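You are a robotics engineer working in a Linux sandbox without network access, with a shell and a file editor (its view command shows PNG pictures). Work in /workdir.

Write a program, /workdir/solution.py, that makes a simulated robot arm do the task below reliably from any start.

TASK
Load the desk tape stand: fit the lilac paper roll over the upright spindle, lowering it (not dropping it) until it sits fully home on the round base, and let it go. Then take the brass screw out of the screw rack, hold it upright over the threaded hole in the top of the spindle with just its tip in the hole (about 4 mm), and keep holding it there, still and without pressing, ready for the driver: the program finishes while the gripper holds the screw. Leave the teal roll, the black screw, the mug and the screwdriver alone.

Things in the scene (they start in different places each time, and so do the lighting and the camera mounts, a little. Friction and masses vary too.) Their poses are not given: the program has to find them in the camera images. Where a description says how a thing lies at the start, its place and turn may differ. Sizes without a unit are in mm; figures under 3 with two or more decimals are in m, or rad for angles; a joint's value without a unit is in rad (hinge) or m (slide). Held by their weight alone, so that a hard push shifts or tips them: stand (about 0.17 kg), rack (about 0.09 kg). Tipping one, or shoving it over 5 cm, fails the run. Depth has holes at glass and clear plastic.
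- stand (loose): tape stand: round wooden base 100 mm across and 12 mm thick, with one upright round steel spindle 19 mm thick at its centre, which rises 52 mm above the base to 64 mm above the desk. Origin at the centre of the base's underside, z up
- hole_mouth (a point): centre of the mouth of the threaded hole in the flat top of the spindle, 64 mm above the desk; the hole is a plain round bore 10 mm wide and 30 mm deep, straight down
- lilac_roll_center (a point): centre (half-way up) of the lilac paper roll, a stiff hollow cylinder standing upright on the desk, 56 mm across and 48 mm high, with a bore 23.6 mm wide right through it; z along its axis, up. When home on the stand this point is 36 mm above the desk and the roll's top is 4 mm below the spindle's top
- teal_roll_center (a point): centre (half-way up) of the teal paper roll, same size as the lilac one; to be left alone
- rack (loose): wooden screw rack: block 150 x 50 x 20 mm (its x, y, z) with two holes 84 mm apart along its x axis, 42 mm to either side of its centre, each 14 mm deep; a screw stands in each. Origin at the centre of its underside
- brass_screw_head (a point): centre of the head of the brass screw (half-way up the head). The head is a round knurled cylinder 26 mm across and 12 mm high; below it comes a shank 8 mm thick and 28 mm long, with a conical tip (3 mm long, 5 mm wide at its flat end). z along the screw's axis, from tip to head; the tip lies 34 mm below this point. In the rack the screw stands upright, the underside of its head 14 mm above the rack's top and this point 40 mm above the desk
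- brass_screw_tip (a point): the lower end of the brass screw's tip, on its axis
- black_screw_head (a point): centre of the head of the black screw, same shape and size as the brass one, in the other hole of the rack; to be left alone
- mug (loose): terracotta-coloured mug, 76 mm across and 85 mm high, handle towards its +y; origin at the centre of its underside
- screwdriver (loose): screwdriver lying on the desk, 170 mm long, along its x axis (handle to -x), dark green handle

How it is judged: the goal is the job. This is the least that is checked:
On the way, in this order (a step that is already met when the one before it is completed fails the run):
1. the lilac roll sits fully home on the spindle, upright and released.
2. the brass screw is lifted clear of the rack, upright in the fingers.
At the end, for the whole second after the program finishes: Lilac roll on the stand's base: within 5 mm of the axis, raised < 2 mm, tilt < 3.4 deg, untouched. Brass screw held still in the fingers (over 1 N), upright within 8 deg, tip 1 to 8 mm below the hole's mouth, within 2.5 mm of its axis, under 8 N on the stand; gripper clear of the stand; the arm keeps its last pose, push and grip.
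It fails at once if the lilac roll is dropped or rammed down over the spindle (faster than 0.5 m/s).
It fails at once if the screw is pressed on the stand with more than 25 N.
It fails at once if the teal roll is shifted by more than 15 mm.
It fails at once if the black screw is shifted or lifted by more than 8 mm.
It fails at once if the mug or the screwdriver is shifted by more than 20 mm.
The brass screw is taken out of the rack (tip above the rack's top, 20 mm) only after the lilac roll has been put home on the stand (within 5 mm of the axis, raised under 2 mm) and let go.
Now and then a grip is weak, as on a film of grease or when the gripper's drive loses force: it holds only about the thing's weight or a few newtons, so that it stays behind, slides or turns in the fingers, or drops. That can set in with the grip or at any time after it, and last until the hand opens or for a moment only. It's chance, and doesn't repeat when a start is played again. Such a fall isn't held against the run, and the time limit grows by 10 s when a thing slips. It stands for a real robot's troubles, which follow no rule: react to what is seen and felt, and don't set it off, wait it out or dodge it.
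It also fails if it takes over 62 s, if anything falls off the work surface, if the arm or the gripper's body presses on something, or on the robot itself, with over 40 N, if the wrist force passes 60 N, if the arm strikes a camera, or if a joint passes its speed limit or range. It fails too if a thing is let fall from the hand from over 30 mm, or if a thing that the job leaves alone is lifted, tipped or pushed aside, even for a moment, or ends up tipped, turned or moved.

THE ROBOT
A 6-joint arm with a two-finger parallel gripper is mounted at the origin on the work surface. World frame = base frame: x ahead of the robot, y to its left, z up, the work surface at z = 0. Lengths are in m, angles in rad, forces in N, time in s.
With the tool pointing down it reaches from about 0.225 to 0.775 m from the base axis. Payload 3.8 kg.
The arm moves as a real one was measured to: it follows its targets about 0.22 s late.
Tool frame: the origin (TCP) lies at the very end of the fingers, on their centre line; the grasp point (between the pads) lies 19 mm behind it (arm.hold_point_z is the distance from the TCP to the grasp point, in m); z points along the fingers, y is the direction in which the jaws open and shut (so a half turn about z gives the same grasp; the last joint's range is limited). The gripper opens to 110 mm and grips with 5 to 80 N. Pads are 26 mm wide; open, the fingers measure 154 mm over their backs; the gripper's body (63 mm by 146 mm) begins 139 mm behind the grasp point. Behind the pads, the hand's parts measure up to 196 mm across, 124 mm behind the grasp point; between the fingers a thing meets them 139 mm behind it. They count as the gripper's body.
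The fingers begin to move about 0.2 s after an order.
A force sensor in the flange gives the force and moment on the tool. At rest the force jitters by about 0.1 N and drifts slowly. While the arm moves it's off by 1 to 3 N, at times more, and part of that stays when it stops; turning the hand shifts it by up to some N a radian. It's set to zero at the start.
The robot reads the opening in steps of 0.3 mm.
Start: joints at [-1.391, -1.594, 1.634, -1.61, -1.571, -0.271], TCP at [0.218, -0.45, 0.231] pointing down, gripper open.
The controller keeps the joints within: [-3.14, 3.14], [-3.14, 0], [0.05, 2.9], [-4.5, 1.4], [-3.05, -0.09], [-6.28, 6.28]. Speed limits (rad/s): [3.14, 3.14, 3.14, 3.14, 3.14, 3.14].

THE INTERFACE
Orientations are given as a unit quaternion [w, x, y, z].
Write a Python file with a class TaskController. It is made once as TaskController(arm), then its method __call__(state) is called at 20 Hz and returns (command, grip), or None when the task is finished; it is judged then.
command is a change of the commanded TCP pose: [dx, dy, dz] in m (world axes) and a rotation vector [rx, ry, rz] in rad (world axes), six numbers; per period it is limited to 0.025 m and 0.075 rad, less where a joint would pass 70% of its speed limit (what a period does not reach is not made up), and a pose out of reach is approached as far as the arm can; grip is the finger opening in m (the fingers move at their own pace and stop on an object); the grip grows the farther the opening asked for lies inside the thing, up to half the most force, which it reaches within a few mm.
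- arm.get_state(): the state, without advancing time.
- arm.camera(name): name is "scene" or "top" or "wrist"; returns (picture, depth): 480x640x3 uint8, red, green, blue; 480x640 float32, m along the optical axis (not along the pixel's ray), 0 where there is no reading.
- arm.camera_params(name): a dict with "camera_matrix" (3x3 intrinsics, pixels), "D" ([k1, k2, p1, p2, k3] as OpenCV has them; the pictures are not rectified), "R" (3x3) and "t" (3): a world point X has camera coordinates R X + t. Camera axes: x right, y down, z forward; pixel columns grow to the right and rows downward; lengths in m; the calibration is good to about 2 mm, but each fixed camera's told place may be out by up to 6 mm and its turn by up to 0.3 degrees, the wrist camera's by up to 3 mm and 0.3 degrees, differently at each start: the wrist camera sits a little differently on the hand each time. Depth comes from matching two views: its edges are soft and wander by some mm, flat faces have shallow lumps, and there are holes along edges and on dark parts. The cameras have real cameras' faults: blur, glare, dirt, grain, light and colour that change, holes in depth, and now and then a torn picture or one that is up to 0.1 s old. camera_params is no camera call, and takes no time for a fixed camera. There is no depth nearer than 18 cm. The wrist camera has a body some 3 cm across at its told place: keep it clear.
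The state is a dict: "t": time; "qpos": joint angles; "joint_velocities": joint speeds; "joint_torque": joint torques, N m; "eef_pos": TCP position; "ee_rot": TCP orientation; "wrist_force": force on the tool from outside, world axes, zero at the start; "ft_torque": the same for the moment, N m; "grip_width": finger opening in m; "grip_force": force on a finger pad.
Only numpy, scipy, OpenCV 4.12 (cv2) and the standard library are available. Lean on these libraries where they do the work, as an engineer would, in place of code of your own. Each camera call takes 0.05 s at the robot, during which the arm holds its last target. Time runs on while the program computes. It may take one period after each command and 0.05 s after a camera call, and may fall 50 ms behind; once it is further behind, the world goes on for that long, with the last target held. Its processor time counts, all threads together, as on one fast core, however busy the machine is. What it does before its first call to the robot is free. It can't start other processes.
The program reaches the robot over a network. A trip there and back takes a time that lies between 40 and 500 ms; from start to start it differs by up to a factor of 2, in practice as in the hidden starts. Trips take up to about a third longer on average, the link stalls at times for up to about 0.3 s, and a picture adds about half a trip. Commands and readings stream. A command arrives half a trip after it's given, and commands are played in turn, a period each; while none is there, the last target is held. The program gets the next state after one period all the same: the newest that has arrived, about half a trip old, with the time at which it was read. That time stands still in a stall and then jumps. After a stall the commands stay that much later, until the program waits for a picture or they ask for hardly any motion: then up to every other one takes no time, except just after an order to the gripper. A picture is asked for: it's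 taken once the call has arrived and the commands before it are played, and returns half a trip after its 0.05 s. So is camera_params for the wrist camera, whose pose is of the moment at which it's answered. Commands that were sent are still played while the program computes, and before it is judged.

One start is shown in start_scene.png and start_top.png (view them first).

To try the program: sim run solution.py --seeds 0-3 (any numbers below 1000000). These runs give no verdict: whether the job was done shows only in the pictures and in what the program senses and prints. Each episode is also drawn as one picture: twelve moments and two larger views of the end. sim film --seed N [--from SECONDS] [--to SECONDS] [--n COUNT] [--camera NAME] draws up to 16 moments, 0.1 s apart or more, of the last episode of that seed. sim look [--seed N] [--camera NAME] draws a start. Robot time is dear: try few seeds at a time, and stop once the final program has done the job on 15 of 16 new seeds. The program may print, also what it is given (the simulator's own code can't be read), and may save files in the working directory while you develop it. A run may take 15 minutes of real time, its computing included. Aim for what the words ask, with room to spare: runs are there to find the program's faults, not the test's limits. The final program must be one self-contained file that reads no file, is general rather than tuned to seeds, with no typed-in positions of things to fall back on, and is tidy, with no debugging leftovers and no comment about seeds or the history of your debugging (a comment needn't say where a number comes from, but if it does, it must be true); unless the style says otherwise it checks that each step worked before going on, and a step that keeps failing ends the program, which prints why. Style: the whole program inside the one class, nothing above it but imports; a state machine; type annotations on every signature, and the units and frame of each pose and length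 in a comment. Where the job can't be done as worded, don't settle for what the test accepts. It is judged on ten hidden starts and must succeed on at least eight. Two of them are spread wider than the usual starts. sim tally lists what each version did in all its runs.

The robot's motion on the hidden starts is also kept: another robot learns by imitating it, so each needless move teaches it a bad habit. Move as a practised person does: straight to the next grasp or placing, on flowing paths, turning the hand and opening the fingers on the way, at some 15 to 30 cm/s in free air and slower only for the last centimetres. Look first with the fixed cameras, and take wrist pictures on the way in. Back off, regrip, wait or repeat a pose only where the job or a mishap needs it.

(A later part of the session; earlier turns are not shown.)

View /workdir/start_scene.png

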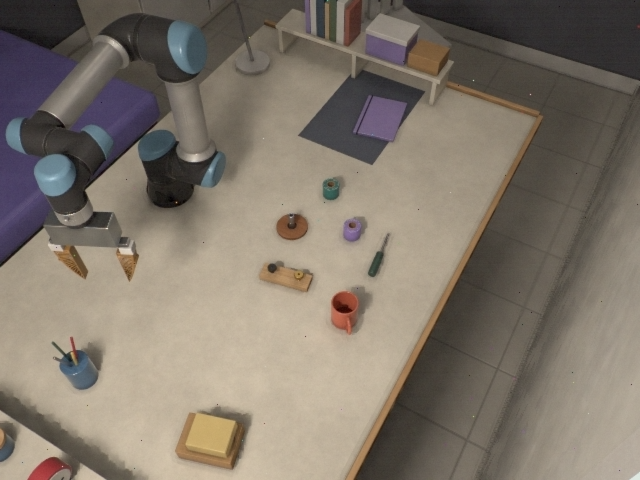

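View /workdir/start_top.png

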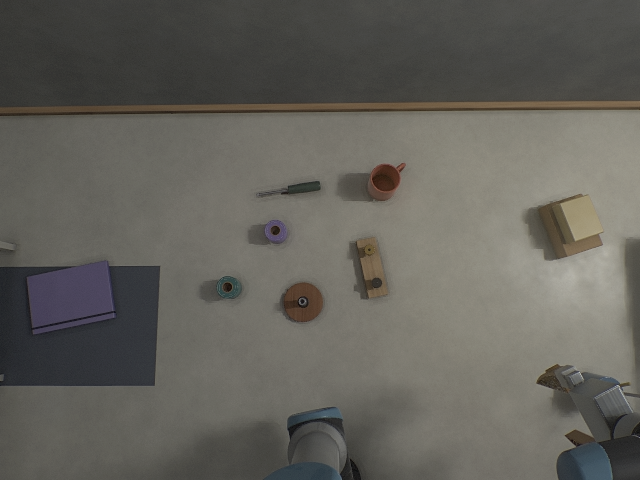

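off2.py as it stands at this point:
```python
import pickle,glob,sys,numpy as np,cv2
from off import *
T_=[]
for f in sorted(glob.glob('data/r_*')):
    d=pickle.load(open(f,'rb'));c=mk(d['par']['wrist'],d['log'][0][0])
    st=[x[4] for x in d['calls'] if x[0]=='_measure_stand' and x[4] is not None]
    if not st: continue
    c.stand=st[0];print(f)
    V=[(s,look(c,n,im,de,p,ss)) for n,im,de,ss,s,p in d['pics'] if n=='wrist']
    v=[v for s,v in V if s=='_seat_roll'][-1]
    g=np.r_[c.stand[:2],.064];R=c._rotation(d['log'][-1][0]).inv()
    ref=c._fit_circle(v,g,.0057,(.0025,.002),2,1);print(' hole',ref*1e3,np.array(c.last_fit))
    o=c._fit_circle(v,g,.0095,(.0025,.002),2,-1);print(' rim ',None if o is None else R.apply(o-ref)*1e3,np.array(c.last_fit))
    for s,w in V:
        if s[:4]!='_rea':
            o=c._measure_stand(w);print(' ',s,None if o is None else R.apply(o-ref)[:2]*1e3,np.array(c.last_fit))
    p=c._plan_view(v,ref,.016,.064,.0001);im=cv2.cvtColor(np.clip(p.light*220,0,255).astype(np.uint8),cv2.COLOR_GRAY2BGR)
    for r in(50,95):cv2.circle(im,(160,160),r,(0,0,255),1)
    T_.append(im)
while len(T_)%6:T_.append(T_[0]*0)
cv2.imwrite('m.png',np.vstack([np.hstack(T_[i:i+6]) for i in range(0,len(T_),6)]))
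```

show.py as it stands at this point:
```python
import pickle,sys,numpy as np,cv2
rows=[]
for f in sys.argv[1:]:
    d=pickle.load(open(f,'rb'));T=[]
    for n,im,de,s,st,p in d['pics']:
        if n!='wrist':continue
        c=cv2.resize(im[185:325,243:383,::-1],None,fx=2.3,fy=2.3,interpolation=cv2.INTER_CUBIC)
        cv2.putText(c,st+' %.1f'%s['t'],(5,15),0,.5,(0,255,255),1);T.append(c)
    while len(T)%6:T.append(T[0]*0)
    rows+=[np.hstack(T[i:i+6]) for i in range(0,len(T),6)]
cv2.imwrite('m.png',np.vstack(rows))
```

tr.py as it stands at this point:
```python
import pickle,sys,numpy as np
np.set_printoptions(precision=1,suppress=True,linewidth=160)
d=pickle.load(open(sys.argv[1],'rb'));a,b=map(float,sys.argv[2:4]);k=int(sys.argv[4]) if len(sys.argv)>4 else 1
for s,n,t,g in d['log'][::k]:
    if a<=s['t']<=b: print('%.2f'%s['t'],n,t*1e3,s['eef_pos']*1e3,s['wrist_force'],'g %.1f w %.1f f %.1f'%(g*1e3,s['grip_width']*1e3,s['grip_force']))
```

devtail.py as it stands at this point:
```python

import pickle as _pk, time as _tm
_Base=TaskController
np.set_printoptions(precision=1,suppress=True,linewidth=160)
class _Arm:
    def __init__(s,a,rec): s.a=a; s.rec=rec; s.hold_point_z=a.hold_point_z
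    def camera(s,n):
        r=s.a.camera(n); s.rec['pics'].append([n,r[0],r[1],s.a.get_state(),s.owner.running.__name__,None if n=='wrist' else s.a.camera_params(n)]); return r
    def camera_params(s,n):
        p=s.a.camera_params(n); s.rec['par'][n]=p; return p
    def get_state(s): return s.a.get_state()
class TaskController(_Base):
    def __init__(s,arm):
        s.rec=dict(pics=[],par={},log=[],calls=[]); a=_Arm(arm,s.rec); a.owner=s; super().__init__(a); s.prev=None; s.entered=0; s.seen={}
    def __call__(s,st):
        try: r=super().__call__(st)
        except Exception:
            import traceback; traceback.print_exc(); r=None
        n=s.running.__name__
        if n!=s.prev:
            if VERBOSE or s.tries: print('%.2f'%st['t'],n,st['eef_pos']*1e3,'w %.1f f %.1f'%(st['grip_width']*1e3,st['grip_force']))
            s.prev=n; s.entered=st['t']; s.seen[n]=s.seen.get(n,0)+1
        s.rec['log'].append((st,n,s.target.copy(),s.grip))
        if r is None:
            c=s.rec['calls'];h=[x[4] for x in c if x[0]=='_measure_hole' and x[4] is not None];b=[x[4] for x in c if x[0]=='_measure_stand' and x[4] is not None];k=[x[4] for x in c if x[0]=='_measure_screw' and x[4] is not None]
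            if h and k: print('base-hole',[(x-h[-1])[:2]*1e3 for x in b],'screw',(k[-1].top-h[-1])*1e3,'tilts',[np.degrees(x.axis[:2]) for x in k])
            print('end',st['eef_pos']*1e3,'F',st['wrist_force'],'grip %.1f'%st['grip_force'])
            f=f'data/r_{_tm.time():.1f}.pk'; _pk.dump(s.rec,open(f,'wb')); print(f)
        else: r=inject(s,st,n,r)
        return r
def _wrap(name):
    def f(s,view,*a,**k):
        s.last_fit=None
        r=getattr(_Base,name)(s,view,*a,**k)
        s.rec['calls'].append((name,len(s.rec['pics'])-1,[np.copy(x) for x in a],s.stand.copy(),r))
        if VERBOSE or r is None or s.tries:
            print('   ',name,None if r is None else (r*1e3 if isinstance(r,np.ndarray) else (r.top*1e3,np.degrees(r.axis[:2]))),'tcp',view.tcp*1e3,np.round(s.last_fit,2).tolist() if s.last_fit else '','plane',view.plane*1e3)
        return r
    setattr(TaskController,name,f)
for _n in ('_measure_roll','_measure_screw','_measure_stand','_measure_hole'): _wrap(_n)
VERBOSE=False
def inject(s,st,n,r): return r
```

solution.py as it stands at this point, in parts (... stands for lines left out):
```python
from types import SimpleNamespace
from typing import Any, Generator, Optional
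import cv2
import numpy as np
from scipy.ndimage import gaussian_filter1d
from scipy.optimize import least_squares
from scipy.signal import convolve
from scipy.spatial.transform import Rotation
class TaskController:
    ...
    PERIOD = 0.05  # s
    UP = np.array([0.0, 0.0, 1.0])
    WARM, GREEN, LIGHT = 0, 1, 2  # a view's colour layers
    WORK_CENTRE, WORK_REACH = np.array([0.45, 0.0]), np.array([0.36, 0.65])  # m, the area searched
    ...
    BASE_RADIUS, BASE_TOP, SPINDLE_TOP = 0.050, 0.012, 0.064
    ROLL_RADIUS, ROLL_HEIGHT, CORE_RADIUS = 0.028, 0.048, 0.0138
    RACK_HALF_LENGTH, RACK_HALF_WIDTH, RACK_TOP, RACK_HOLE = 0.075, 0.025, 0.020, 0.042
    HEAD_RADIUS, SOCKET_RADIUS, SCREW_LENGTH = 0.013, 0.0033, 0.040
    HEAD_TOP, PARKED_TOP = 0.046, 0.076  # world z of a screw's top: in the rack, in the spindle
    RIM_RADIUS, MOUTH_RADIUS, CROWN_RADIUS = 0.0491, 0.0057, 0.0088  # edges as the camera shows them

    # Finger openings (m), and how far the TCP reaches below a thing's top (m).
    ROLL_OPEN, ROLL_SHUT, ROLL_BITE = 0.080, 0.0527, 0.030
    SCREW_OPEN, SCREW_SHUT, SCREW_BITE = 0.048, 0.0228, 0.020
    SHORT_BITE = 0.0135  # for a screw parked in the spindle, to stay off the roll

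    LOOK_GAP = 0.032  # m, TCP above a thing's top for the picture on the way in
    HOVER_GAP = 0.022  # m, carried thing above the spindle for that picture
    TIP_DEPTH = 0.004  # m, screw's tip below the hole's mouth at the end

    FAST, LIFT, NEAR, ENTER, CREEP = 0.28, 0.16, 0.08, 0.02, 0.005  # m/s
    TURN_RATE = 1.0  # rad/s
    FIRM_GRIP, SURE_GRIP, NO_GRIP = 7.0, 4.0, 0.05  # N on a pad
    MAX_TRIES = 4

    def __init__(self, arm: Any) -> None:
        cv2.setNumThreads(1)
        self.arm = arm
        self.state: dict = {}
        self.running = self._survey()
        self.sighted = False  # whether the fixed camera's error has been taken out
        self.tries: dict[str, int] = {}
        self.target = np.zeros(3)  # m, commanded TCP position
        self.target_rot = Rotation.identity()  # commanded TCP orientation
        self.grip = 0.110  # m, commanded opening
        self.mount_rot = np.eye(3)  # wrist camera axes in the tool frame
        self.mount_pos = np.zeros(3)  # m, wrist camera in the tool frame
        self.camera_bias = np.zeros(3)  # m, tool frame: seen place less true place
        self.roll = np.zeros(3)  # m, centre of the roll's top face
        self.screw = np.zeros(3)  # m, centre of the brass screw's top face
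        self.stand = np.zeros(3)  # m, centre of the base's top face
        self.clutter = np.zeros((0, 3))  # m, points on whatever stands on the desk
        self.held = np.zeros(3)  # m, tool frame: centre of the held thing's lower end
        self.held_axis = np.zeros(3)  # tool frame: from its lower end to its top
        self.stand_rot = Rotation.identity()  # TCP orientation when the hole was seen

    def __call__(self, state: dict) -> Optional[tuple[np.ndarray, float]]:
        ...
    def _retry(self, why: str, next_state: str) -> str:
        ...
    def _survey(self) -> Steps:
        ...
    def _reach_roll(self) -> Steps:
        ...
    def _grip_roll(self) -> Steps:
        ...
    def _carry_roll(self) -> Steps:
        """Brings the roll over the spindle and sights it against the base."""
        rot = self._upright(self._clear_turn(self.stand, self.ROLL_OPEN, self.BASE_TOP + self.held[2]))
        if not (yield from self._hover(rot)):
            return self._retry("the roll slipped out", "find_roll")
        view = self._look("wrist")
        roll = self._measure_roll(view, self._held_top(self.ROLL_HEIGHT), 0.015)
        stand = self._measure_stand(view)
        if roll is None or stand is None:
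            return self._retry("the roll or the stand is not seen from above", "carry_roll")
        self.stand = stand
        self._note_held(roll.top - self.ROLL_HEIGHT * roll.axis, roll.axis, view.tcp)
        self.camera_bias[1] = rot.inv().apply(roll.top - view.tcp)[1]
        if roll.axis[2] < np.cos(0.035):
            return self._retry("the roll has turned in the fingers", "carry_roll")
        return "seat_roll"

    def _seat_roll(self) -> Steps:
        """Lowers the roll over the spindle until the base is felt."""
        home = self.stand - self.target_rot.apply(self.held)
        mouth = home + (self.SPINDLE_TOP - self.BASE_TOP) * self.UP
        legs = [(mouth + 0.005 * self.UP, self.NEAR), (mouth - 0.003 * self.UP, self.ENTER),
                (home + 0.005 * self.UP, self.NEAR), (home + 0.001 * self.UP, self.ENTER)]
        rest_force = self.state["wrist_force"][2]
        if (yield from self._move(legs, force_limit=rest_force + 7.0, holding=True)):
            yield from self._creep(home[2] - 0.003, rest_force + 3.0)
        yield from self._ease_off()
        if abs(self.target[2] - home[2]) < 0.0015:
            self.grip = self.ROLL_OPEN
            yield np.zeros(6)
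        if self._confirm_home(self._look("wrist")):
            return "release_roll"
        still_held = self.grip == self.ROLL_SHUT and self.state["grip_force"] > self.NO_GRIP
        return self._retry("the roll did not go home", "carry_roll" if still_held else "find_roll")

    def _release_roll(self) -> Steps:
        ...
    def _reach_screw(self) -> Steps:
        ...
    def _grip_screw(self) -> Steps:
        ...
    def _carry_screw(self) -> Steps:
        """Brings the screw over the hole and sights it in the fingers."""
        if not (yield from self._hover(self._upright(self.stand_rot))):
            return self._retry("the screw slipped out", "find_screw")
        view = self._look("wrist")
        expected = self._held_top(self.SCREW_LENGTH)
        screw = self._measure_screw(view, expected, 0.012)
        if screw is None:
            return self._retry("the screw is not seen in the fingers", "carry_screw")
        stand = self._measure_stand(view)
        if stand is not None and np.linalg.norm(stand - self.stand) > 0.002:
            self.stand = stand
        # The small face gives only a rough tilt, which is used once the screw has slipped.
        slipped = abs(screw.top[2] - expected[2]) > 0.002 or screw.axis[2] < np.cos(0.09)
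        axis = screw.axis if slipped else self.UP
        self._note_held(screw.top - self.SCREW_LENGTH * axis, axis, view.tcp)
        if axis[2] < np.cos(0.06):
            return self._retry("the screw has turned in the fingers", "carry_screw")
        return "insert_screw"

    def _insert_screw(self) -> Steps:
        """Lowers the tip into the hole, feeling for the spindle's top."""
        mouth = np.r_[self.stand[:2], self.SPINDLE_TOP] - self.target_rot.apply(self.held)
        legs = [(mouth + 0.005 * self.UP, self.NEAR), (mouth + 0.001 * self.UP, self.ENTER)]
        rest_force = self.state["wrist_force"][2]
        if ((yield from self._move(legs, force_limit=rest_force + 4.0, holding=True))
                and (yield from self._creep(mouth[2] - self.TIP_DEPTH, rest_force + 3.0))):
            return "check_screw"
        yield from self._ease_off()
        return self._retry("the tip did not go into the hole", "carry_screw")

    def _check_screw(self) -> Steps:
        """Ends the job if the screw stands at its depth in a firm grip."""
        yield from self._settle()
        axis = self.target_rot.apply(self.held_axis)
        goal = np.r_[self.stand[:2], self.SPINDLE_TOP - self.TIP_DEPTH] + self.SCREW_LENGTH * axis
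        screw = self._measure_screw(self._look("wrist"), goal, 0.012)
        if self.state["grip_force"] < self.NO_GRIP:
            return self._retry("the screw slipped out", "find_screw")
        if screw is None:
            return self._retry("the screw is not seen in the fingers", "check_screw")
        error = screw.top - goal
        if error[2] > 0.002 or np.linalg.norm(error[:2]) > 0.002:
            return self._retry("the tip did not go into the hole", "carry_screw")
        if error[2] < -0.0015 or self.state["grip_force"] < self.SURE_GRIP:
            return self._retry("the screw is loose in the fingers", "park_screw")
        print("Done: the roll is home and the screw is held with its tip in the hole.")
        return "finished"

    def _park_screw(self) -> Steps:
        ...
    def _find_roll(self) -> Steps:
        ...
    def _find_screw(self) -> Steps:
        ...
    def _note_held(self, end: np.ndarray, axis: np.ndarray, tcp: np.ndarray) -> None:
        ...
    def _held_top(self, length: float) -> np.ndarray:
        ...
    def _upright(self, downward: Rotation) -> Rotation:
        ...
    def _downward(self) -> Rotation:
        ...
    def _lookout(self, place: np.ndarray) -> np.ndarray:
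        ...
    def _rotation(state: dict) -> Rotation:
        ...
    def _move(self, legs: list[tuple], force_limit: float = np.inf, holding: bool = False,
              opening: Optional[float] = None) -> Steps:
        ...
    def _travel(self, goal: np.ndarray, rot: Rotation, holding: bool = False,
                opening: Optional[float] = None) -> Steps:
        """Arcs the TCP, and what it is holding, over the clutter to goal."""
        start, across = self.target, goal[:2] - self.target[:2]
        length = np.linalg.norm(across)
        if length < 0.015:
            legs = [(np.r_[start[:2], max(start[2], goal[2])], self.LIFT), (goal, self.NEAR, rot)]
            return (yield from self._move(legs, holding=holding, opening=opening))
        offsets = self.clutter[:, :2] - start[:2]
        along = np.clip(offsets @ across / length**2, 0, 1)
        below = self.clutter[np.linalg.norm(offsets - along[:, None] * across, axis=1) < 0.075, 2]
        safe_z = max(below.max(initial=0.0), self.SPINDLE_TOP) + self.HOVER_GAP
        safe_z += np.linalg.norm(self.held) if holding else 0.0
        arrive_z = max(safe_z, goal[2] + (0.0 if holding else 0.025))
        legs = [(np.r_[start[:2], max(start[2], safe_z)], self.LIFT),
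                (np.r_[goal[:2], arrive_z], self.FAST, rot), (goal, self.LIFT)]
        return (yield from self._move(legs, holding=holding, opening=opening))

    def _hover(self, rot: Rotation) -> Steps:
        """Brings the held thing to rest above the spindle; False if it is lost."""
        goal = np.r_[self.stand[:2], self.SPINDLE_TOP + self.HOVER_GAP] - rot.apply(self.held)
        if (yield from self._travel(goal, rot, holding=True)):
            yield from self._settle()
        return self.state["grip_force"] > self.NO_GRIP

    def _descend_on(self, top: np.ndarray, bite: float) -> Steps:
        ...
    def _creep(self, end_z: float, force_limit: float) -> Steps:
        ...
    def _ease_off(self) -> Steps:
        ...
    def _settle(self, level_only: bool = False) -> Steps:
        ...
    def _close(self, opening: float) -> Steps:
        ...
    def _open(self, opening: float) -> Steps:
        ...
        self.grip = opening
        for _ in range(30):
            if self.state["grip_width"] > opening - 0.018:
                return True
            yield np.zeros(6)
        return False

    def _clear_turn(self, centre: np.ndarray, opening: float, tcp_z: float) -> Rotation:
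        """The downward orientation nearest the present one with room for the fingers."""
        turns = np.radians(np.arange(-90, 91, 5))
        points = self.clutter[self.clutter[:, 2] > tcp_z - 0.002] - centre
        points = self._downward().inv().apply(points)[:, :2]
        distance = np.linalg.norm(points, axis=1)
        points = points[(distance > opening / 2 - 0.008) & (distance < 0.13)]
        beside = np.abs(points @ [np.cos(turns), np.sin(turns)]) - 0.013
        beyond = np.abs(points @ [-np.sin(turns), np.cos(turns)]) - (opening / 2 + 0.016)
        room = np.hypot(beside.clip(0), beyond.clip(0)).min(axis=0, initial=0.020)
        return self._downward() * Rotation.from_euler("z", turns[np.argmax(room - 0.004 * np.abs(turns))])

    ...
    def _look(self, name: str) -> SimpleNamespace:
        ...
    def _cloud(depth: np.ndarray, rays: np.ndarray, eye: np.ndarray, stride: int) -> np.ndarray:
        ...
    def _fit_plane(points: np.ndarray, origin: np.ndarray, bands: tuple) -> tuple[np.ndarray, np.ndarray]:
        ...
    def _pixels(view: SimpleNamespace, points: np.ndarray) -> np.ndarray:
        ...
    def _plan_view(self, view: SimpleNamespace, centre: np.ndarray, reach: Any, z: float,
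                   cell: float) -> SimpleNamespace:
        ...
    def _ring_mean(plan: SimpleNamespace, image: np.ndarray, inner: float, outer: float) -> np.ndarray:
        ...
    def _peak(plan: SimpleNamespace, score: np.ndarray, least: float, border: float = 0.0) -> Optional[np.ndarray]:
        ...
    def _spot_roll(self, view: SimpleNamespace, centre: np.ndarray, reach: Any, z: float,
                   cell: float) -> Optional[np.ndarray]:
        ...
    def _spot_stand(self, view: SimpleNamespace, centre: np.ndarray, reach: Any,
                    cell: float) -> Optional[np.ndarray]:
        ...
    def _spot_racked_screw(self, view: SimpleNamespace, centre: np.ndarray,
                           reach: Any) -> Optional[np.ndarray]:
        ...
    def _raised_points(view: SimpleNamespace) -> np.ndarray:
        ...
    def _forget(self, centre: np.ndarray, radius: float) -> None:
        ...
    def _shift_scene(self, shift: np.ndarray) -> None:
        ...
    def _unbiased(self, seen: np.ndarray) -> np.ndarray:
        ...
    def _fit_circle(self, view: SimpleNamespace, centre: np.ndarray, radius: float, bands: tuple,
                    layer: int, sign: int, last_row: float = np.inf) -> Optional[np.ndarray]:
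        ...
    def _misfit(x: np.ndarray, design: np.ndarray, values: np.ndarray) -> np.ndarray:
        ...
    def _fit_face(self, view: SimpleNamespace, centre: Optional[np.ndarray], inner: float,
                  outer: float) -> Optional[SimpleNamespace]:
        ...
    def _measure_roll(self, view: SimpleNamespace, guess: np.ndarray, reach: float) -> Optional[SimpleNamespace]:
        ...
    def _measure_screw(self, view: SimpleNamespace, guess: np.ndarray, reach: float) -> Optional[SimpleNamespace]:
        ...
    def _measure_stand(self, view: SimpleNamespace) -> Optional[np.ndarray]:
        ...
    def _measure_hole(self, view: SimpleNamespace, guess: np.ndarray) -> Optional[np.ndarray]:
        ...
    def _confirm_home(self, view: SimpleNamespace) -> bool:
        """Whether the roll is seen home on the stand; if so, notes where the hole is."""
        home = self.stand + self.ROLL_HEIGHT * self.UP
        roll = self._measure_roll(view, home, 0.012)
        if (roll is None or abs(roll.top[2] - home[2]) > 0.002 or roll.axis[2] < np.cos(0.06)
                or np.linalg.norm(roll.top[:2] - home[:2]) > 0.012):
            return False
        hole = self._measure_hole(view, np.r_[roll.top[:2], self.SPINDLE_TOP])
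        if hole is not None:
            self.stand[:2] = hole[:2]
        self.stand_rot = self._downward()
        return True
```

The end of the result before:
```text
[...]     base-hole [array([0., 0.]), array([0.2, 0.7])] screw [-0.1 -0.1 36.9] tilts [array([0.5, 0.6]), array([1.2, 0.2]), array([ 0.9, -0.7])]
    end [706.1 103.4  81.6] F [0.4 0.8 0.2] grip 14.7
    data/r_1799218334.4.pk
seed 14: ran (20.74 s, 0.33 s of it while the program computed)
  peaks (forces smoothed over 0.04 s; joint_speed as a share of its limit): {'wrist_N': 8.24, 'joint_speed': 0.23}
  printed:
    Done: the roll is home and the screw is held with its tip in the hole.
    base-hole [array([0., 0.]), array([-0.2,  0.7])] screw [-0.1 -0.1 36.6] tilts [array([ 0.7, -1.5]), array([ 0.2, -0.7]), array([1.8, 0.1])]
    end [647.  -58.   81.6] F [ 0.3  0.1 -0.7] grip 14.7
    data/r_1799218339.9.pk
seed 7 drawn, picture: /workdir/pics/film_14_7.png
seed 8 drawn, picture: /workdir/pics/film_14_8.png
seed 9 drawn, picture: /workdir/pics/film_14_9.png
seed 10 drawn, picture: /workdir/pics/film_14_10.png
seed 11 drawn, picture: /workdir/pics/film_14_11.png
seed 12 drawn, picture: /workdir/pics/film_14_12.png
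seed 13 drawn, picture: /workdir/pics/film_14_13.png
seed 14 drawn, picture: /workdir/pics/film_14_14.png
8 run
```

```bash
cd /workdir; python3 off2.py >/dev/null 2>&1; python3 show.py data/r_1799218295.4.pk data/r_1799218338.0.pk data/r_1799218334.4.pk data/r_1799218339.9.pk; python3 tr.py data/r_1799218295.4.pk 14.5 22 3; python3 - <<'E'
import pickle,glob,numpy as np
for f in sorted(glob.glob('data/r_*')):
    d=pickle.load(open(f,'rb'))
    o=[]
    for st in('_carry_roll','_seat_roll','_carry_screw','_insert_screw'):
        F=[s['grip_force'] for s,n,t,g in d['log'] if n==st][8:];o.append('%.1f-%.1f'%(min(F),max(F)))
    print(f,o)
E
```

View /workdir/m.png

```text
14.50 _reach_screw [ 636.3 -191.5   34.4] [ 636.4 -188.4   63.1] [-1.6  0.6 -0.3] g 48.0 w 48.1 f 0.0
14.65 _reach_screw [ 636.3 -191.5   27.2] [ 636.3 -190.5   50. ] [-1.9  1.2 -0.3] g 48.0 w 48.1 f 0.0
14.80 _reach_screw [ 636.3 -191.5   26. ] [ 636.3 -191.3   38.3] [-1.5  1.6  0.6] g 48.0 w 48.1 f 0.0
14.95 _grip_screw [ 636.3 -191.5   26. ] [ 636.2 -191.4   30.4] [-0.9  1.1  0.1] g 22.8 w 48.1 f 0.0
15.09 _grip_screw [ 636.3 -191.5   26. ] [ 636.2 -191.4   27.3] [-1.   1.1  0.9] g 22.8 w 48.1 f 0.0
15.22 _grip_screw [ 636.3 -191.5   26. ] [ 636.3 -191.5   26.5] [-0.8  1.2  0.1] g 22.8 w 30.8 f 0.0
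15.39 _carry_screw [ 636.3 -191.5   26.3] [ 636.3 -191.5   26.2] [-0.9  1.   1.4] g 22.8 w 23.2 f 7.2
15.55 _carry_screw [ 636.3 -191.5   35.6] [ 636.3 -191.5   26.2] [-1.   1.   1.6] g 22.8 w 23.0 f 7.9
15.70 _carry_screw [ 636.3 -191.5   58. ] [ 636.2 -191.5   26.4] [-0.9  0.7 -0.8] g 22.8 w 23.0 f 7.9
15.85 _carry_screw [ 636.3 -191.5   82. ] [ 636.1 -191.4   31.8] [-1.1  2.1 -1. ] g 22.8 w 23.0 f 7.9
16.00 _carry_screw [ 633.7 -184.1  101.4] [ 636.2 -191.5   47.7] [-2.9  2.7 -0.1] g 22.8 w 23.0 f 7.9
16.15 _carry_screw [ 622.8 -152.5  106. ] [ 636.5 -191.4   69.2] [-1.1  2.   0.4] g 22.8 w 23.0 f 7.9
16.30 _carry_screw [ 609.4 -113.4  106. ] [ 634.9 -186.8   89.7] [-0.9 -0.3  0.3] g 22.8 w 23.0 f 7.9
16.43 _carry_screw [596.  -74.3 106. ] [ 629.  -169.2  100.4] [-0.6 -0.6  0.5] g 22.8 w 23.0 f 7.9
16.60 _carry_screw [582.6 -35.3 106. ] [ 616.8 -132.7  104.8] [-0.4 -0.2  0. ] g 22.8 w 23.0 f 7.9
16.75 _carry_screw [569.1   3.8 106. ] [604.1 -95.1 105.9] [ 0.5  0.7 -2.2] g 22.8 w 23.0 f 7.9
16.90 _carry_screw [555.7  42.9 106. ] [591.  -56.4 106.1] [-1.3 -0.8  0.1] g 22.8 w 23.0 f 7.9
17.05 _carry_screw [542.3  81.9 106. ] [577.5 -17.4 106.1] [-0.2  1.5 -0.8] g 22.8 w 23.0 f 7.9
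17.19 _carry_screw [528.8 121.  106. ] [564.9  19.5 106.2] [ 0.6 -0.7  1.4] g 22.8 w 23.0 f 7.9
17.35 _carry_screw [518.  152.6 106. ] [550.7  60.7 106.1] [1.1 0.2 0.4] g 22.8 w 23.0 f 7.9
17.50 _carry_screw [515.4 160.  106. ] [537.3  99.7 106. ] [-1.  -0.5 -3.2] g 22.8 w 23.0 f 7.9
17.65 _carry_screw [515.4 160.  106. ] [525.4 133.7 106.1] [ 0.2  0.1 -0.9] g 22.8 w 23.0 f 7.9
17.80 _carry_screw [515.4 160.  106. ] [518.6 152.  106.1] [ 0.2  0.8 -0.6] g 22.8 w 23.0 f 7.9
17.95 _carry_screw [515.4 160.  106. ] [516.2 157.9 106. ] [ 0.5  0.2 -0.3] g 22.8 w 23.0 f 7.9
18.26 _insert_screw [515.4 160.  105.3] [515.4 160.  105.9] [ 0.  -0.6 -0.1] g 22.8 w 23.0 f 7.9
18.42 _insert_screw [515.1 160.   99.1] [515.4 160.  105.9] [-0.1 -0.8 -0.1] g 22.8 w 23.0 f 7.9
18.55 _insert_screw [514.7 160.   90.5] [515.4 160.1 105. ] [-0.2 -0.7  0.3] g 22.8 w 23.0 f 7.9
18.72 _insert_screw [514.6 160.   86.3] [515.1 160.   99.4] [-0.2 -0.2  0.2] g 22.8 w 23.0 f 7.9
18.87 _insert_screw [514.6 160.   85.2] [514.7 160.   92.6] [ 1.1 -0.1  0.6] g 22.8 w 23.0 f 7.9
19.01 _insert_screw [514.6 160.   85.1] [514.6 160.   88.1] [ 0.2 -0.8 -0.5] g 22.8 w 23.0 f 7.9
19.16 _insert_screw [514.6 160.   84.4] [514.5 160.   86. ] [ 0.7 -0.9 -0.3] g 22.8 w 23.0 f 7.9
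19.32 _insert_screw [514.6 160.   83.6] [514.5 160.   85.2] [ 0.2 -0.7 -0.4] g 22.8 w 23.0 f 7.9
19.46 _insert_screw [514.6 160.   82.9] [514.5 160.   84.6] [ 0.1 -0.5 -0.7] g 22.8 w 23.0 f 7.9
19.61 _insert_screw [514.6 160.   82.1] [514.5 160.   83.8] [ 0.2 -0.1 -0.5] g 22.8 w 23.0 f 7.9
19.76 _insert_screw [514.6 160.   81.4] [514.5 160.   83.1] [ 0.2 -0.5 -0.3] g 22.8 w 23.0 f 7.9
19.91 _insert_screw [514.6 160.   80.6] [514.6 160.   82.4] [ 0.2 -0.3 -0.3] g 22.8 w 23.0 f 7.9
20.07 _check_screw [514.6 160.   80.1] [514.6 160.   81.6] [ 0.4 -0.2 -0.3] g 22.8 w 23.0 f 7.9
data/r_1799218061.9.pk ['18.1-18.1', '18.1-18.2', '14.7-14.7', '14.7-14.7']
data/r_1799218063.6.pk ['33.9-33.9', '33.9-34.0', '14.7-14.7', '14.7-14.7']
data/r_1799218065.1.pk ['36.7-36.7', '36.7-36.8', '14.7-14.7', '14.7-14.7']
data/r_1799218287.7.pk ['19.5-19.5', '19.5-19.5', '14.7-14.7', '14.7-14.7']
data/r_1799218288.6.pk ['37.8-37.8', '37.8-37.8', '14.7-14.7', '14.7-14.7']
data/r_1799218291.1.pk ['37.7-37.7', '37.7-37.8', '14.7-14.7', '14.7-14.7']
data/r_1799218295.4.pk ['10.0-37.6', '18.8-18.9', '7.9-7.9', '7.9-7.9']
data/r_1799218334.4.pk ['17.9-17.9', '17.9-17.9', '14.7-14.7', '14.7-14.7']
data/r_1799218337.2.pk ['36.5-36.5', '36.5-36.5', '14.7-14.7', '14.7-14.7']
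data/r_1799218338.0.pk ['35.6-35.6', '35.6-35.6', '14.7-14.7', '14.7-14.7']
data/r_1799218339.9.pk ['18.1-18.1', '18.1-18.2', '14.7-14.7', '14.7-14.7']
```

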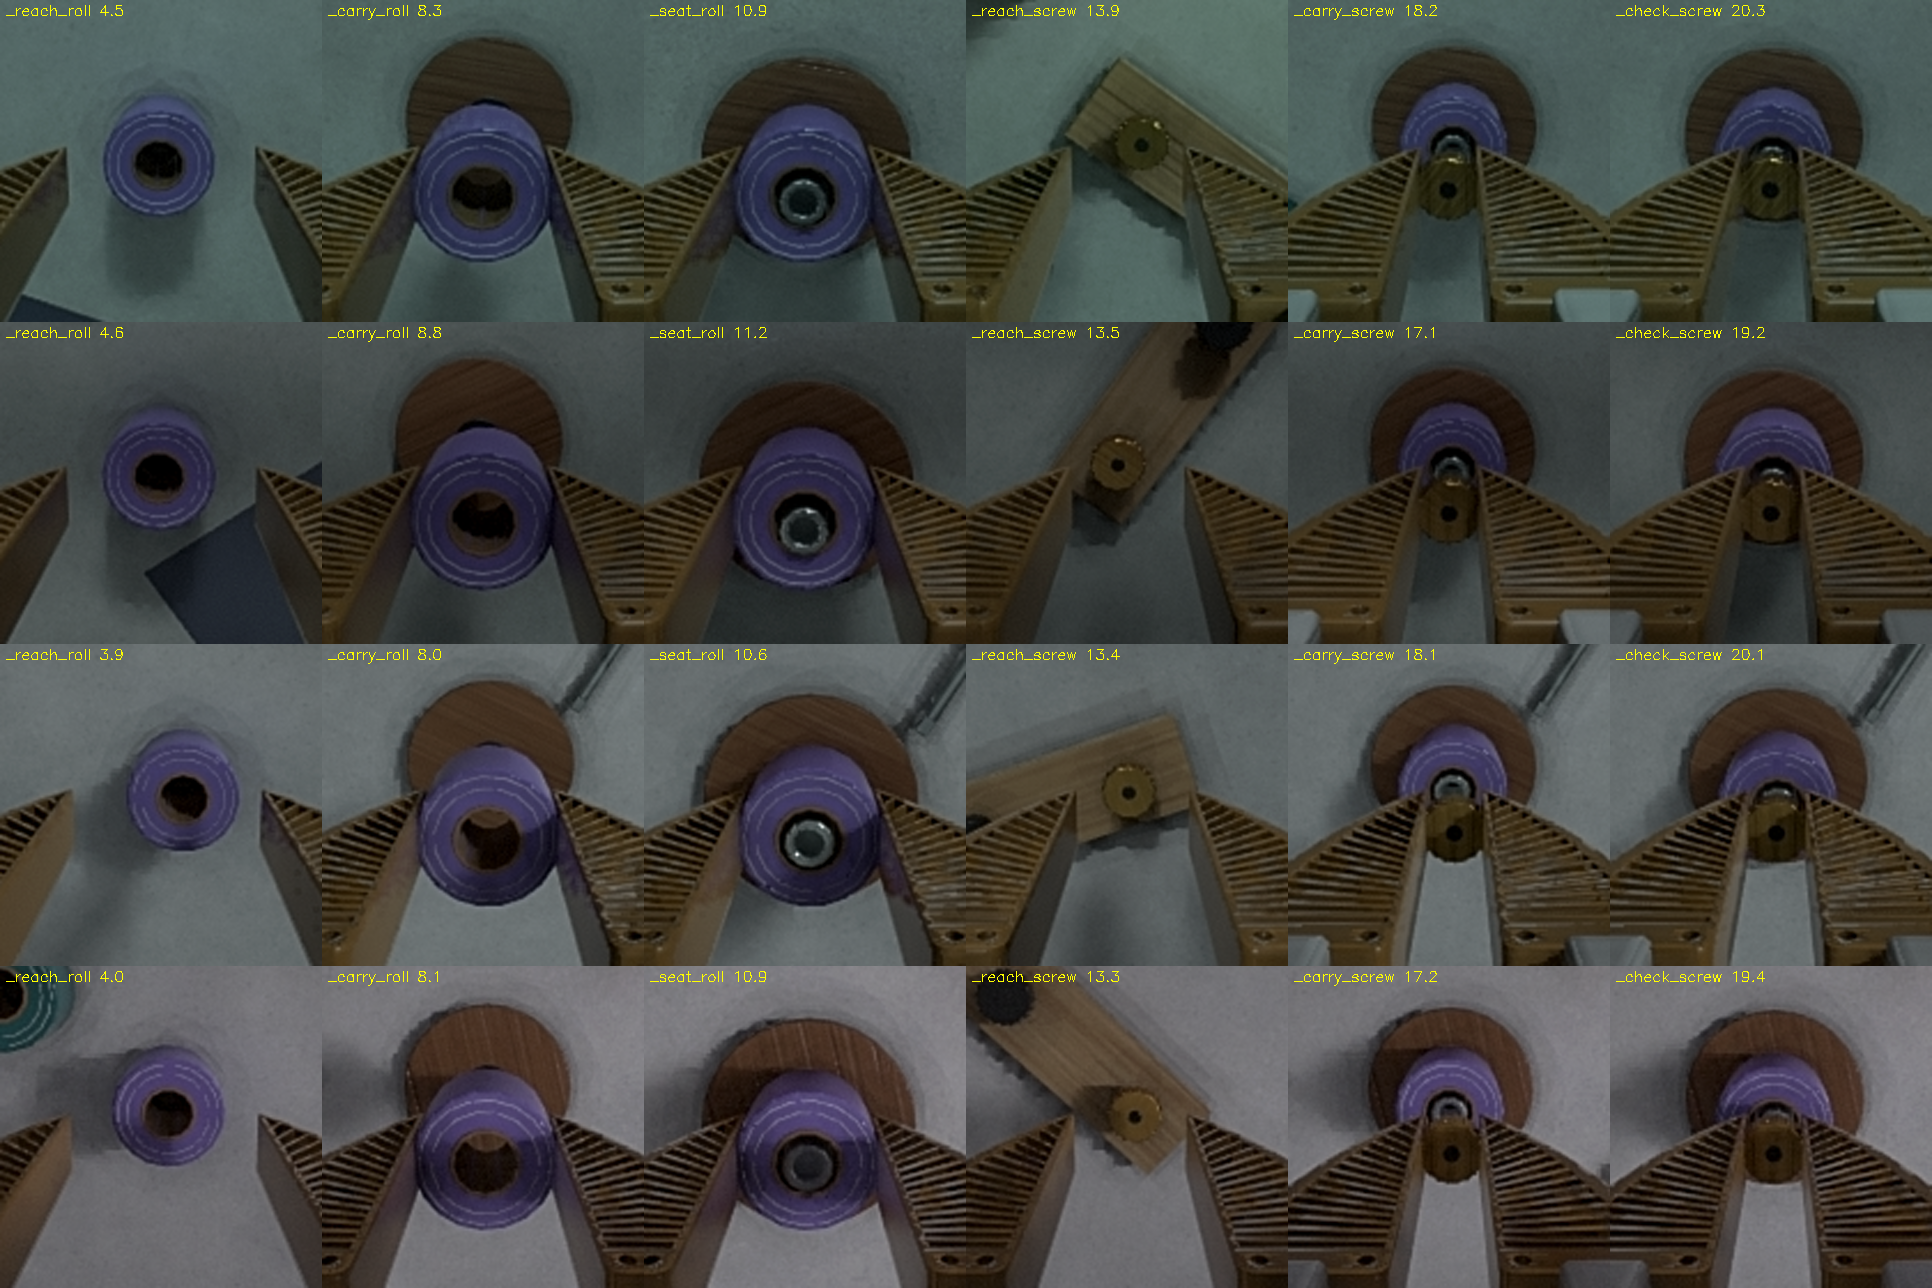

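```bash
cd /workdir; python3 tr.py data/r_1799218295.4.pk 5.5 8.3 2; cat > ed.py <<'E'
s=open('solution.py').read()
def sub(a,b):
    global s
    assert s.count(a)==1,(s.count(a),a)
    s=s.replace(a,b)
def between(a,b,new):
    global s
    i=s.index(a);j=s.index(b,i) if b else len(s)
    s=s[:i]+new+s[j:]
def save(): open('solution.py','w').write(s)
E
python3 - <<'E'
from ed import *
sub("""        rot = self._upright(self._clear_turn(self.stand, self.ROLL_OPEN, self.BASE_TOP + self.held[2]))
        if not (yield from self._hover(rot)):""","""        rot = self._upright(self._clear_turn(self.stand, self.ROLL_OPEN, self.BASE_TOP + self.held[2],
                                             camera_first=True))
        if not (yield from self._hover(rot, self.STAND_OFF)):""")
sub('"""Brings the roll over the spindle and sights it against the base."""','"""Brings the roll almost to the spindle, where one picture shows them both."""')
sub("""        legs = [(mouth + 0.005 * self.UP, self.NEAR), (mouth - 0.003 * self.UP, self.ENTER),
""","""        legs = [(mouth + 0.016 * self.UP, self.LIFT), (mouth + 0.004 * self.UP, 0.05),
                (mouth - 0.003 * self.UP, self.ENTER),
""")
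sub("""        if not (yield from self._hover(self._upright(self.stand_rot))):""","""        if not (yield from self._hover(self._upright(self.stand_rot), 0.0 if self.hole_known else self.STAND_OFF)):""")
sub("""        if stand is not None and np.linalg.norm(stand - self.stand) > 0.002:
            self.stand = stand
""","""        if not self.hole_known:
            hole = None if stand is None else self._measure_hole(view, np.r_[stand[:2], self.SPINDLE_TOP])
            if stand is None:
                return self._retry("the stand is not seen from above", "carry_screw")
            self.stand[:2] = (stand if hole is None else hole)[:2]
        elif stand is not None and np.linalg.norm(stand - self.stand) > 0.0035:
            self.hole_known = False
            return self._retry("the stand has moved", "carry_screw")
""")
sub("""        legs = [(mouth + 0.005 * self.UP, self.NEAR), (mouth + 0.001 * self.UP, self.ENTER)]
""","""        legs = [(mouth + 0.014 * self.UP, self.NEAR), (mouth + 0.004 * self.UP, 0.06),
                (mouth + 0.001 * self.UP, self.ENTER)]
""")
sub("""        yield from self._ease_off()
        return self._retry("the tip did""","""        yield from self._ease_off()
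        self.hole_known = False
        return self._retry("the tip did""")
sub("""> 0.002:
            return self._retry("the tip did""","""> 0.002:
            self.hole_known = False
            return self._retry("the tip did""")
between("    def _hover","        if (yield from self._travel(goal",'''    def _hover(self, rot: Rotation, stand_off: float) -> Steps:
        """Brings the held thing to rest above the spindle's level; False if it is lost.

        It stops short by stand_off, so that it does not hide the spindle from the camera.
        """
        short = np.cross(self.UP, rot.apply([0, stand_off, 0]))
        goal = np.r_[self.stand[:2], self.SPINDLE_TOP + self.HOVER_GAP] + short - rot.apply(self.held)
''')
sub("if length < 0.015:","if length < 0.045:")
sub("""tcp_z: float) -> Rotation:
        \"\"\"The downward orientation nearest the present one with room for the fingers.\"\"\"""","""tcp_z: float,
                    camera_first: bool = False) -> Rotation:
        \"\"\"The downward orientation nearest the present one with room for the fingers.

        With camera_first, the camera's side of the hand leads on the way to centre.
        \"\"\"""")
sub("""        return self._downward() * Rotation.from_euler("z", turns[np.argmax(room - 0.004 * np.abs(turns))])
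""","""        merit = room - 0.004 * np.abs(turns)
        way = self._downward().inv().apply(centre - self.target)[:2]
        if camera_first and np.linalg.norm(way) > 0.06:
            askew = np.arccos(-way @ [np.cos(turns), np.sin(turns)] / (np.linalg.norm(way) + 1e-9))
            merit -= 0.006 * (askew - 0.8).clip(0)
        return self._downward() * Rotation.from_euler("z", turns[np.argmax(merit)])
""")
sub("""        if hole is not None:
            self.stand[:2] = hole[:2]
""","""        self.hole_known = hole is not None
        if self.hole_known:
            self.stand[:2] = hole[:2]
""")
sub("        self.tries: dict","        self.hole_known = False  # whether self.stand is centred on the hole as last seen\n        self.tries: dict")
sub("    TIP_DEPTH =","    STAND_OFF = 0.040  # m, how far short of the spindle the hand is for that picture\n    TIP_DEPTH =")
sub("0.048, 0.0228, 0.020","0.048, 0.0224, 0.020")
sub("= 7.0, 4.0, 0.05","= 6.0, 4.0, 0.05")
save()
s=open('devtail.py').read()
s=s.replace("s.stand.copy(),r))","s.stand.copy(),__import__('copy').deepcopy(r)))").replace("            if h and k:","            ro=[x[4] for x in c if x[0]=='_measure_roll' and x[4] is not None]\n            if h and k: print('roll-hole',(ro[-1].top-h[-1])*1e3)\n            if h and k:")
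open('devtail.py','w').write(s)
E
cat solution.py devtail.py > dev.py; sim run dev.py --seeds 7,12,15,16
```

```text
5.56 _grip_roll [315.  313.8  18. ] [315.  313.8  24.1] [-0.3 -0.  -0.6] g 52.7 w 79.9 f 0.0
5.66 _grip_roll [315.  313.8  18. ] [315.  313.8  20.8] [ 0.2 -0.4 -0.6] g 52.7 w 79.9 f 0.0
5.76 _grip_roll [315.  313.8  18. ] [315.  313.8  19.2] [ 0.3 -0.3  0.3] g 52.7 w 79.9 f 0.0
5.85 _grip_roll [315.  313.8  18. ] [315.  313.8  18.5] [-0.  -0.4  0.7] g 52.7 w 68.3 f 0.0
5.96 _carry_roll [315.  313.8  18.3] [315.  313.9  18.2] [-0.6 -0.7  3. ] g 52.7 w 54.5 f 15.9
6.06 _carry_roll [315.  313.8  22.5] [315.1 313.9  18.2] [-1.3 -1.   4.4] g 52.7 w 53.7 f 36.8
6.15 _carry_roll [315.  313.8  33.9] [315.1 313.9  18.2] [-0.2 -0.5  3.6] g 52.7 w 53.5 f 37.6
6.25 _carry_roll [315.  313.8  49.3] [314.9 313.8  18.8] [-0.1  0.2 -1. ] g 52.7 w 53.5 f 37.6
6.36 _carry_roll [315.  313.8  64.9] [314.8 313.7  23.2] [-0.5  0.3 -1.3] g 52.7 w 53.5 f 37.6
6.46 _carry_roll [315.  313.8  80.5] [314.9 313.8  32.2] [ 0.5 -0.5 -2.3] g 52.7 w 53.5 f 37.6
6.56 _carry_roll [317.2 312.2  94.6] [315.1 313.9  44.7] [ 0.   0.4 -1.3] g 52.7 w 53.5 f 19.0
6.66 _carry_roll [328.3 303.9 102.5] [315.3 314.   59. ] [ 1.  -0.5  0.1] g 52.7 w 54.3 f 10.0
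6.75 _carry_roll [348.2 289.  104. ] [315.7 313.8  72.6] [-1.4 -1.3 -1.3] g 52.7 w 53.2 f 17.3
6.86 _carry_roll [370.3 272.5 104. ] [319.2 311.4  87. ] [-0.2  0.2 -0. ] g 52.7 w 53.2 f 18.7
6.96 _carry_roll [392.5 255.9 104. ] [328.7 304.4  95.9] [-2.9 -0.3  0.4] g 52.7 w 53.2 f 18.8
7.06 _carry_roll [414.6 239.4 104. ] [344.3 293.  100.5] [-2.7  0.3  0.6] g 52.7 w 53.2 f 18.8
7.16 _carry_roll [436.7 222.8 104. ] [363.5 278.8 102.6] [-1.1  0.1 -1.1] g 52.7 w 53.2 f 18.8
7.26 _carry_roll [458.8 206.3 104. ] [384.4 263.3 103.4] [ 0.1 -0.2 -0.6] g 52.7 w 53.2 f 18.8
7.36 _carry_roll [480.9 189.7 104. ] [406.1 247.2 103.9] [ 1.1  1.1 -1.5] g 52.7 w 53.2 f 18.8
7.46 _carry_roll [500.9 174.8 104. ] [428.  230.9 104. ] [-0.3 -0.6 -1.7] g 52.7 w 53.2 f 18.8
7.56 _carry_roll [511.9 166.5 104. ] [450.  214.4 104.2] [ 0.8  0.1 -0.7] g 52.7 w 53.2 f 18.8
7.66 _carry_roll [514.1 164.9 104. ] [471.7 198.1 104.2] [ 0.9  1.2 -1.8] g 52.7 w 53.2 f 18.8
7.76 _carry_roll [514.1 164.9 104. ] [490.4 183.8 104.2] [ 1.2 -0.6 -1.7] g 52.7 w 53.2 f 18.8
7.86 _carry_roll [514.1 164.9 104. ] [502.9 173.9 104. ] [ 1.8 -0.6 -0.5] g 52.7 w 53.2 f 18.8
7.96 _carry_roll [514.1 164.9 104. ] [509.2 168.8 104. ] [ 0.4 -0.7 -0.6] g 52.7 w 53.2 f 18.8
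8.06 _carry_roll [514.1 164.9 104. ] [512.1 166.5 103.9] [-0.1 -0.2 -1. ] g 52.7 w 53.2 f 18.8
8.15 _seat_roll [514.1 164.8 103.9] [513.2 165.6 103.9] [-0.4 -0.1 -1.5] g 52.7 w 53.2 f 18.8
seed 7: ran (21.47 s, 0.2 s of it while the program computed)
  peaks (forces smoothed over 0.04 s; joint_speed as a share of its limit): {'wrist_N': 9.23, 'joint_speed': 0.34}
  printed:
        _measure_stand None tcp [515.5 160.1 106. ] [-1.81, 26.0, 61.0, 1.06] plane [-2.3  5.4  1.4]
    Done: the roll is home and the screw is held with its tip in the hole.
    roll-hole [-0.3  1.  -4. ]
    base-hole [array([-0.7,  0.5])] screw [-0.   0.  36.9] tilts [array([-2.4,  1. ]), array([0.1, 0.9]), array([0.6, 1.2])]
    end [514.5 160.3  81.6] F [ 0.1 -0.3 -0.5] grip 20.1
    data/r_1799218456.6.pk
seed 12: ran (24.14 s, 0.39 s of it while the program computed)
  peaks (forces smoothed over 0.04 s; joint_speed as a share of its limit): {'wrist_N': 8.49, 'joint_speed': 0.37}
  printed:
    Trying again: the roll slipped out.
    6.68 _find_roll [480.5 379.5  49.2] w 52.9 f 0.0
        _measure_roll None tcp [480.6 378.9  87.9]  plane [3.5 3.1 3.3]
        _measure_roll (array([480.3, 379.2,  47.8]), array([0.1, 0.1])) tcp [480.6 378.9  87.9] [-0.18, 120.0, 120.0, 0.18] plane [3.5 3.1 3.3]
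    7.17 _reach_roll [480.6 379.   87.1] w 79.7 f 0.0
        _measure_roll (array([480.2, 379.3,  47.7]), array([-0.2,  0.3])) tcp [480.5 379.3  81.8] [-0.06, 120.0, 120.0, 0.15] plane [3.6 3.3 1.7]
    9.10 _grip_roll [480.2 379.3  24.6] w 79.9 f 0.0
    9.54 _carry_roll [480.2 379.3  17.8] w 53.7 f 10.5
        _measure_roll (array([572.4,  93.3, 133.7]), array([ 0.1, -0.1])) tcp [572.6  93.  103.9] [-0.28, 120.0, 120.0, 0.1] plane [4.3 1.5 3.1]
        _measure_stand [551.1  53.9  12. ] tcp [572.6  93.  103.9] [-0.23, 69.0, 102.0, 0.55] plane [4.3 1.5 3.1]
    11.94 _seat_roll [572.4  93.5 103.8] w 53.2 f 18.2
        _measure_roll (array([551.6,  54. ,  59.9]), array([-0.1,  0.1])) tcp [551.5  53.4  29.6] [-0.07, 120.0, 120.0, 0.1] plane [4.  1.6 2.9]
        _measure_hole [551.6  53.6  64. ] tcp [551.5  53.4  29.6] [-0.05, 112.0, 120.0, 0.14] plane [4.  1.6 2.9]
    14.77 _release_roll [551.5  53.5  29.6] w 53.2 f 18.3
    15.06 _reach_screw [551.4  53.5  29.7] w 67.2 f 0.0
        _measure_screw (array([ 459.9, -171.8,   46. ]), array([-1. ,  1.2])) tcp [ 458.8 -164.2   78.8] [-0.07, 120.0, 120.0, 0.07] plane [4.5 0.9 2.1]
    18.05 _grip_screw [ 460.1 -171.9   33.2] w 48.1 f 0.0
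    18.50 _carry_screw [ 460.1 -172.    26.2] w 23.2 f 7.0
        _measure_screw (array([551.4,  53.6, 125.5]), array([ 0.3, -0.9])) tcp [551.4  53.3 105.9] [-0.05, 120.0, 120.0, 0.09] plane [4.2 1.5 3. ]
        _measure_stand [550.9  54.   12. ] tcp [551.4  53.3 105.9] [-0.22, 54.0, 61.0, 0.34] plane [4.2 1.5 3. ]
    20.64 _insert_screw [551.2  52.8 105.9] w 22.7 f 9.9
    22.58 _check_screw [551.5  53.3  81.7] w 22.7 f 9.9
        _measure_screw (array([551.5,  53.6, 100.6]), array([0. , 2.6])) tcp [551.5  53.3  80.9] [-0.04, 120.0, 120.0, 0.07] plane [4.4 1.7 2.7]
    Done: the roll is home and the screw is held with its tip in the hole.
    roll-hole [ 0.1  0.5 -4.1]
    base-hole [array([-0.5,  0.3]), array([-0.7,  0.4])] screw [-0.   0.  36.6] tilts [array([-1. ,  1.2]), array([ 0.3, -0.9]), array([0. , 2.6])]
    end [551.5  53.3  81.5] F [-0.1  1.9 -0.4] grip 9.9
    data/r_1799218484.7.pk
seed 15: ran (22.26 s, 0.24 s of it while the program computed)
  peaks (forces smoothed over 0.04 s; joint_speed as a share of its limit): {'wrist_N': 13.57, 'joint_speed': 0.37}
  printed:
    Done: the roll is home and the screw is held with its tip in the hole.
    roll-hole [ 0.1  0.7 -4.1]
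    base-hole [array([-0.5,  0.5]), array([-0.4,  0.9])] screw [-0.1  0.2 36.4] tilts [array([0.6, 1.1]), array([ 0.9, -0.5]), array([ 0.4, -0.2])]
    end [673.9 -38.5  81.6] F [-0.3 -0.   0.2] grip 20.1
    data/r_1799218460.0.pk
seed 16: ran (21.21 s, 0.23 s of it while the program computed)
  peaks (forces smoothed over 0.04 s; joint_speed as a share of its limit): {'wrist_N': 9.0, 'joint_speed': 0.32}
  printed:
    Done: the roll is home and the screw is held with its tip in the hole.
    roll-hole [ 0.1  0.2 -4.1]
    base-hole [array([-0.2, -0.2]), array([-0.1,  0.1])] screw [-0.1 -0.  36.9] tilts [array([-0.1,  0.2]), array([-0.5, -0.1]), array([ 0.1, -0.8])]
    end [610.9  55.   81.5] F [-3.2  0.6  0. ] grip 20.1
    data/r_1799218457.5.pk
seed 7 drawn, picture: /workdir/pics/film_18_7.png
seed 12 drawn, picture: /workdir/pics/film_18_12.png
seed 15 drawn, picture: /workdir/pics/film_18_15.png
seed 16 drawn, picture: /workdir/pics/film_18_16.png
4 run
```

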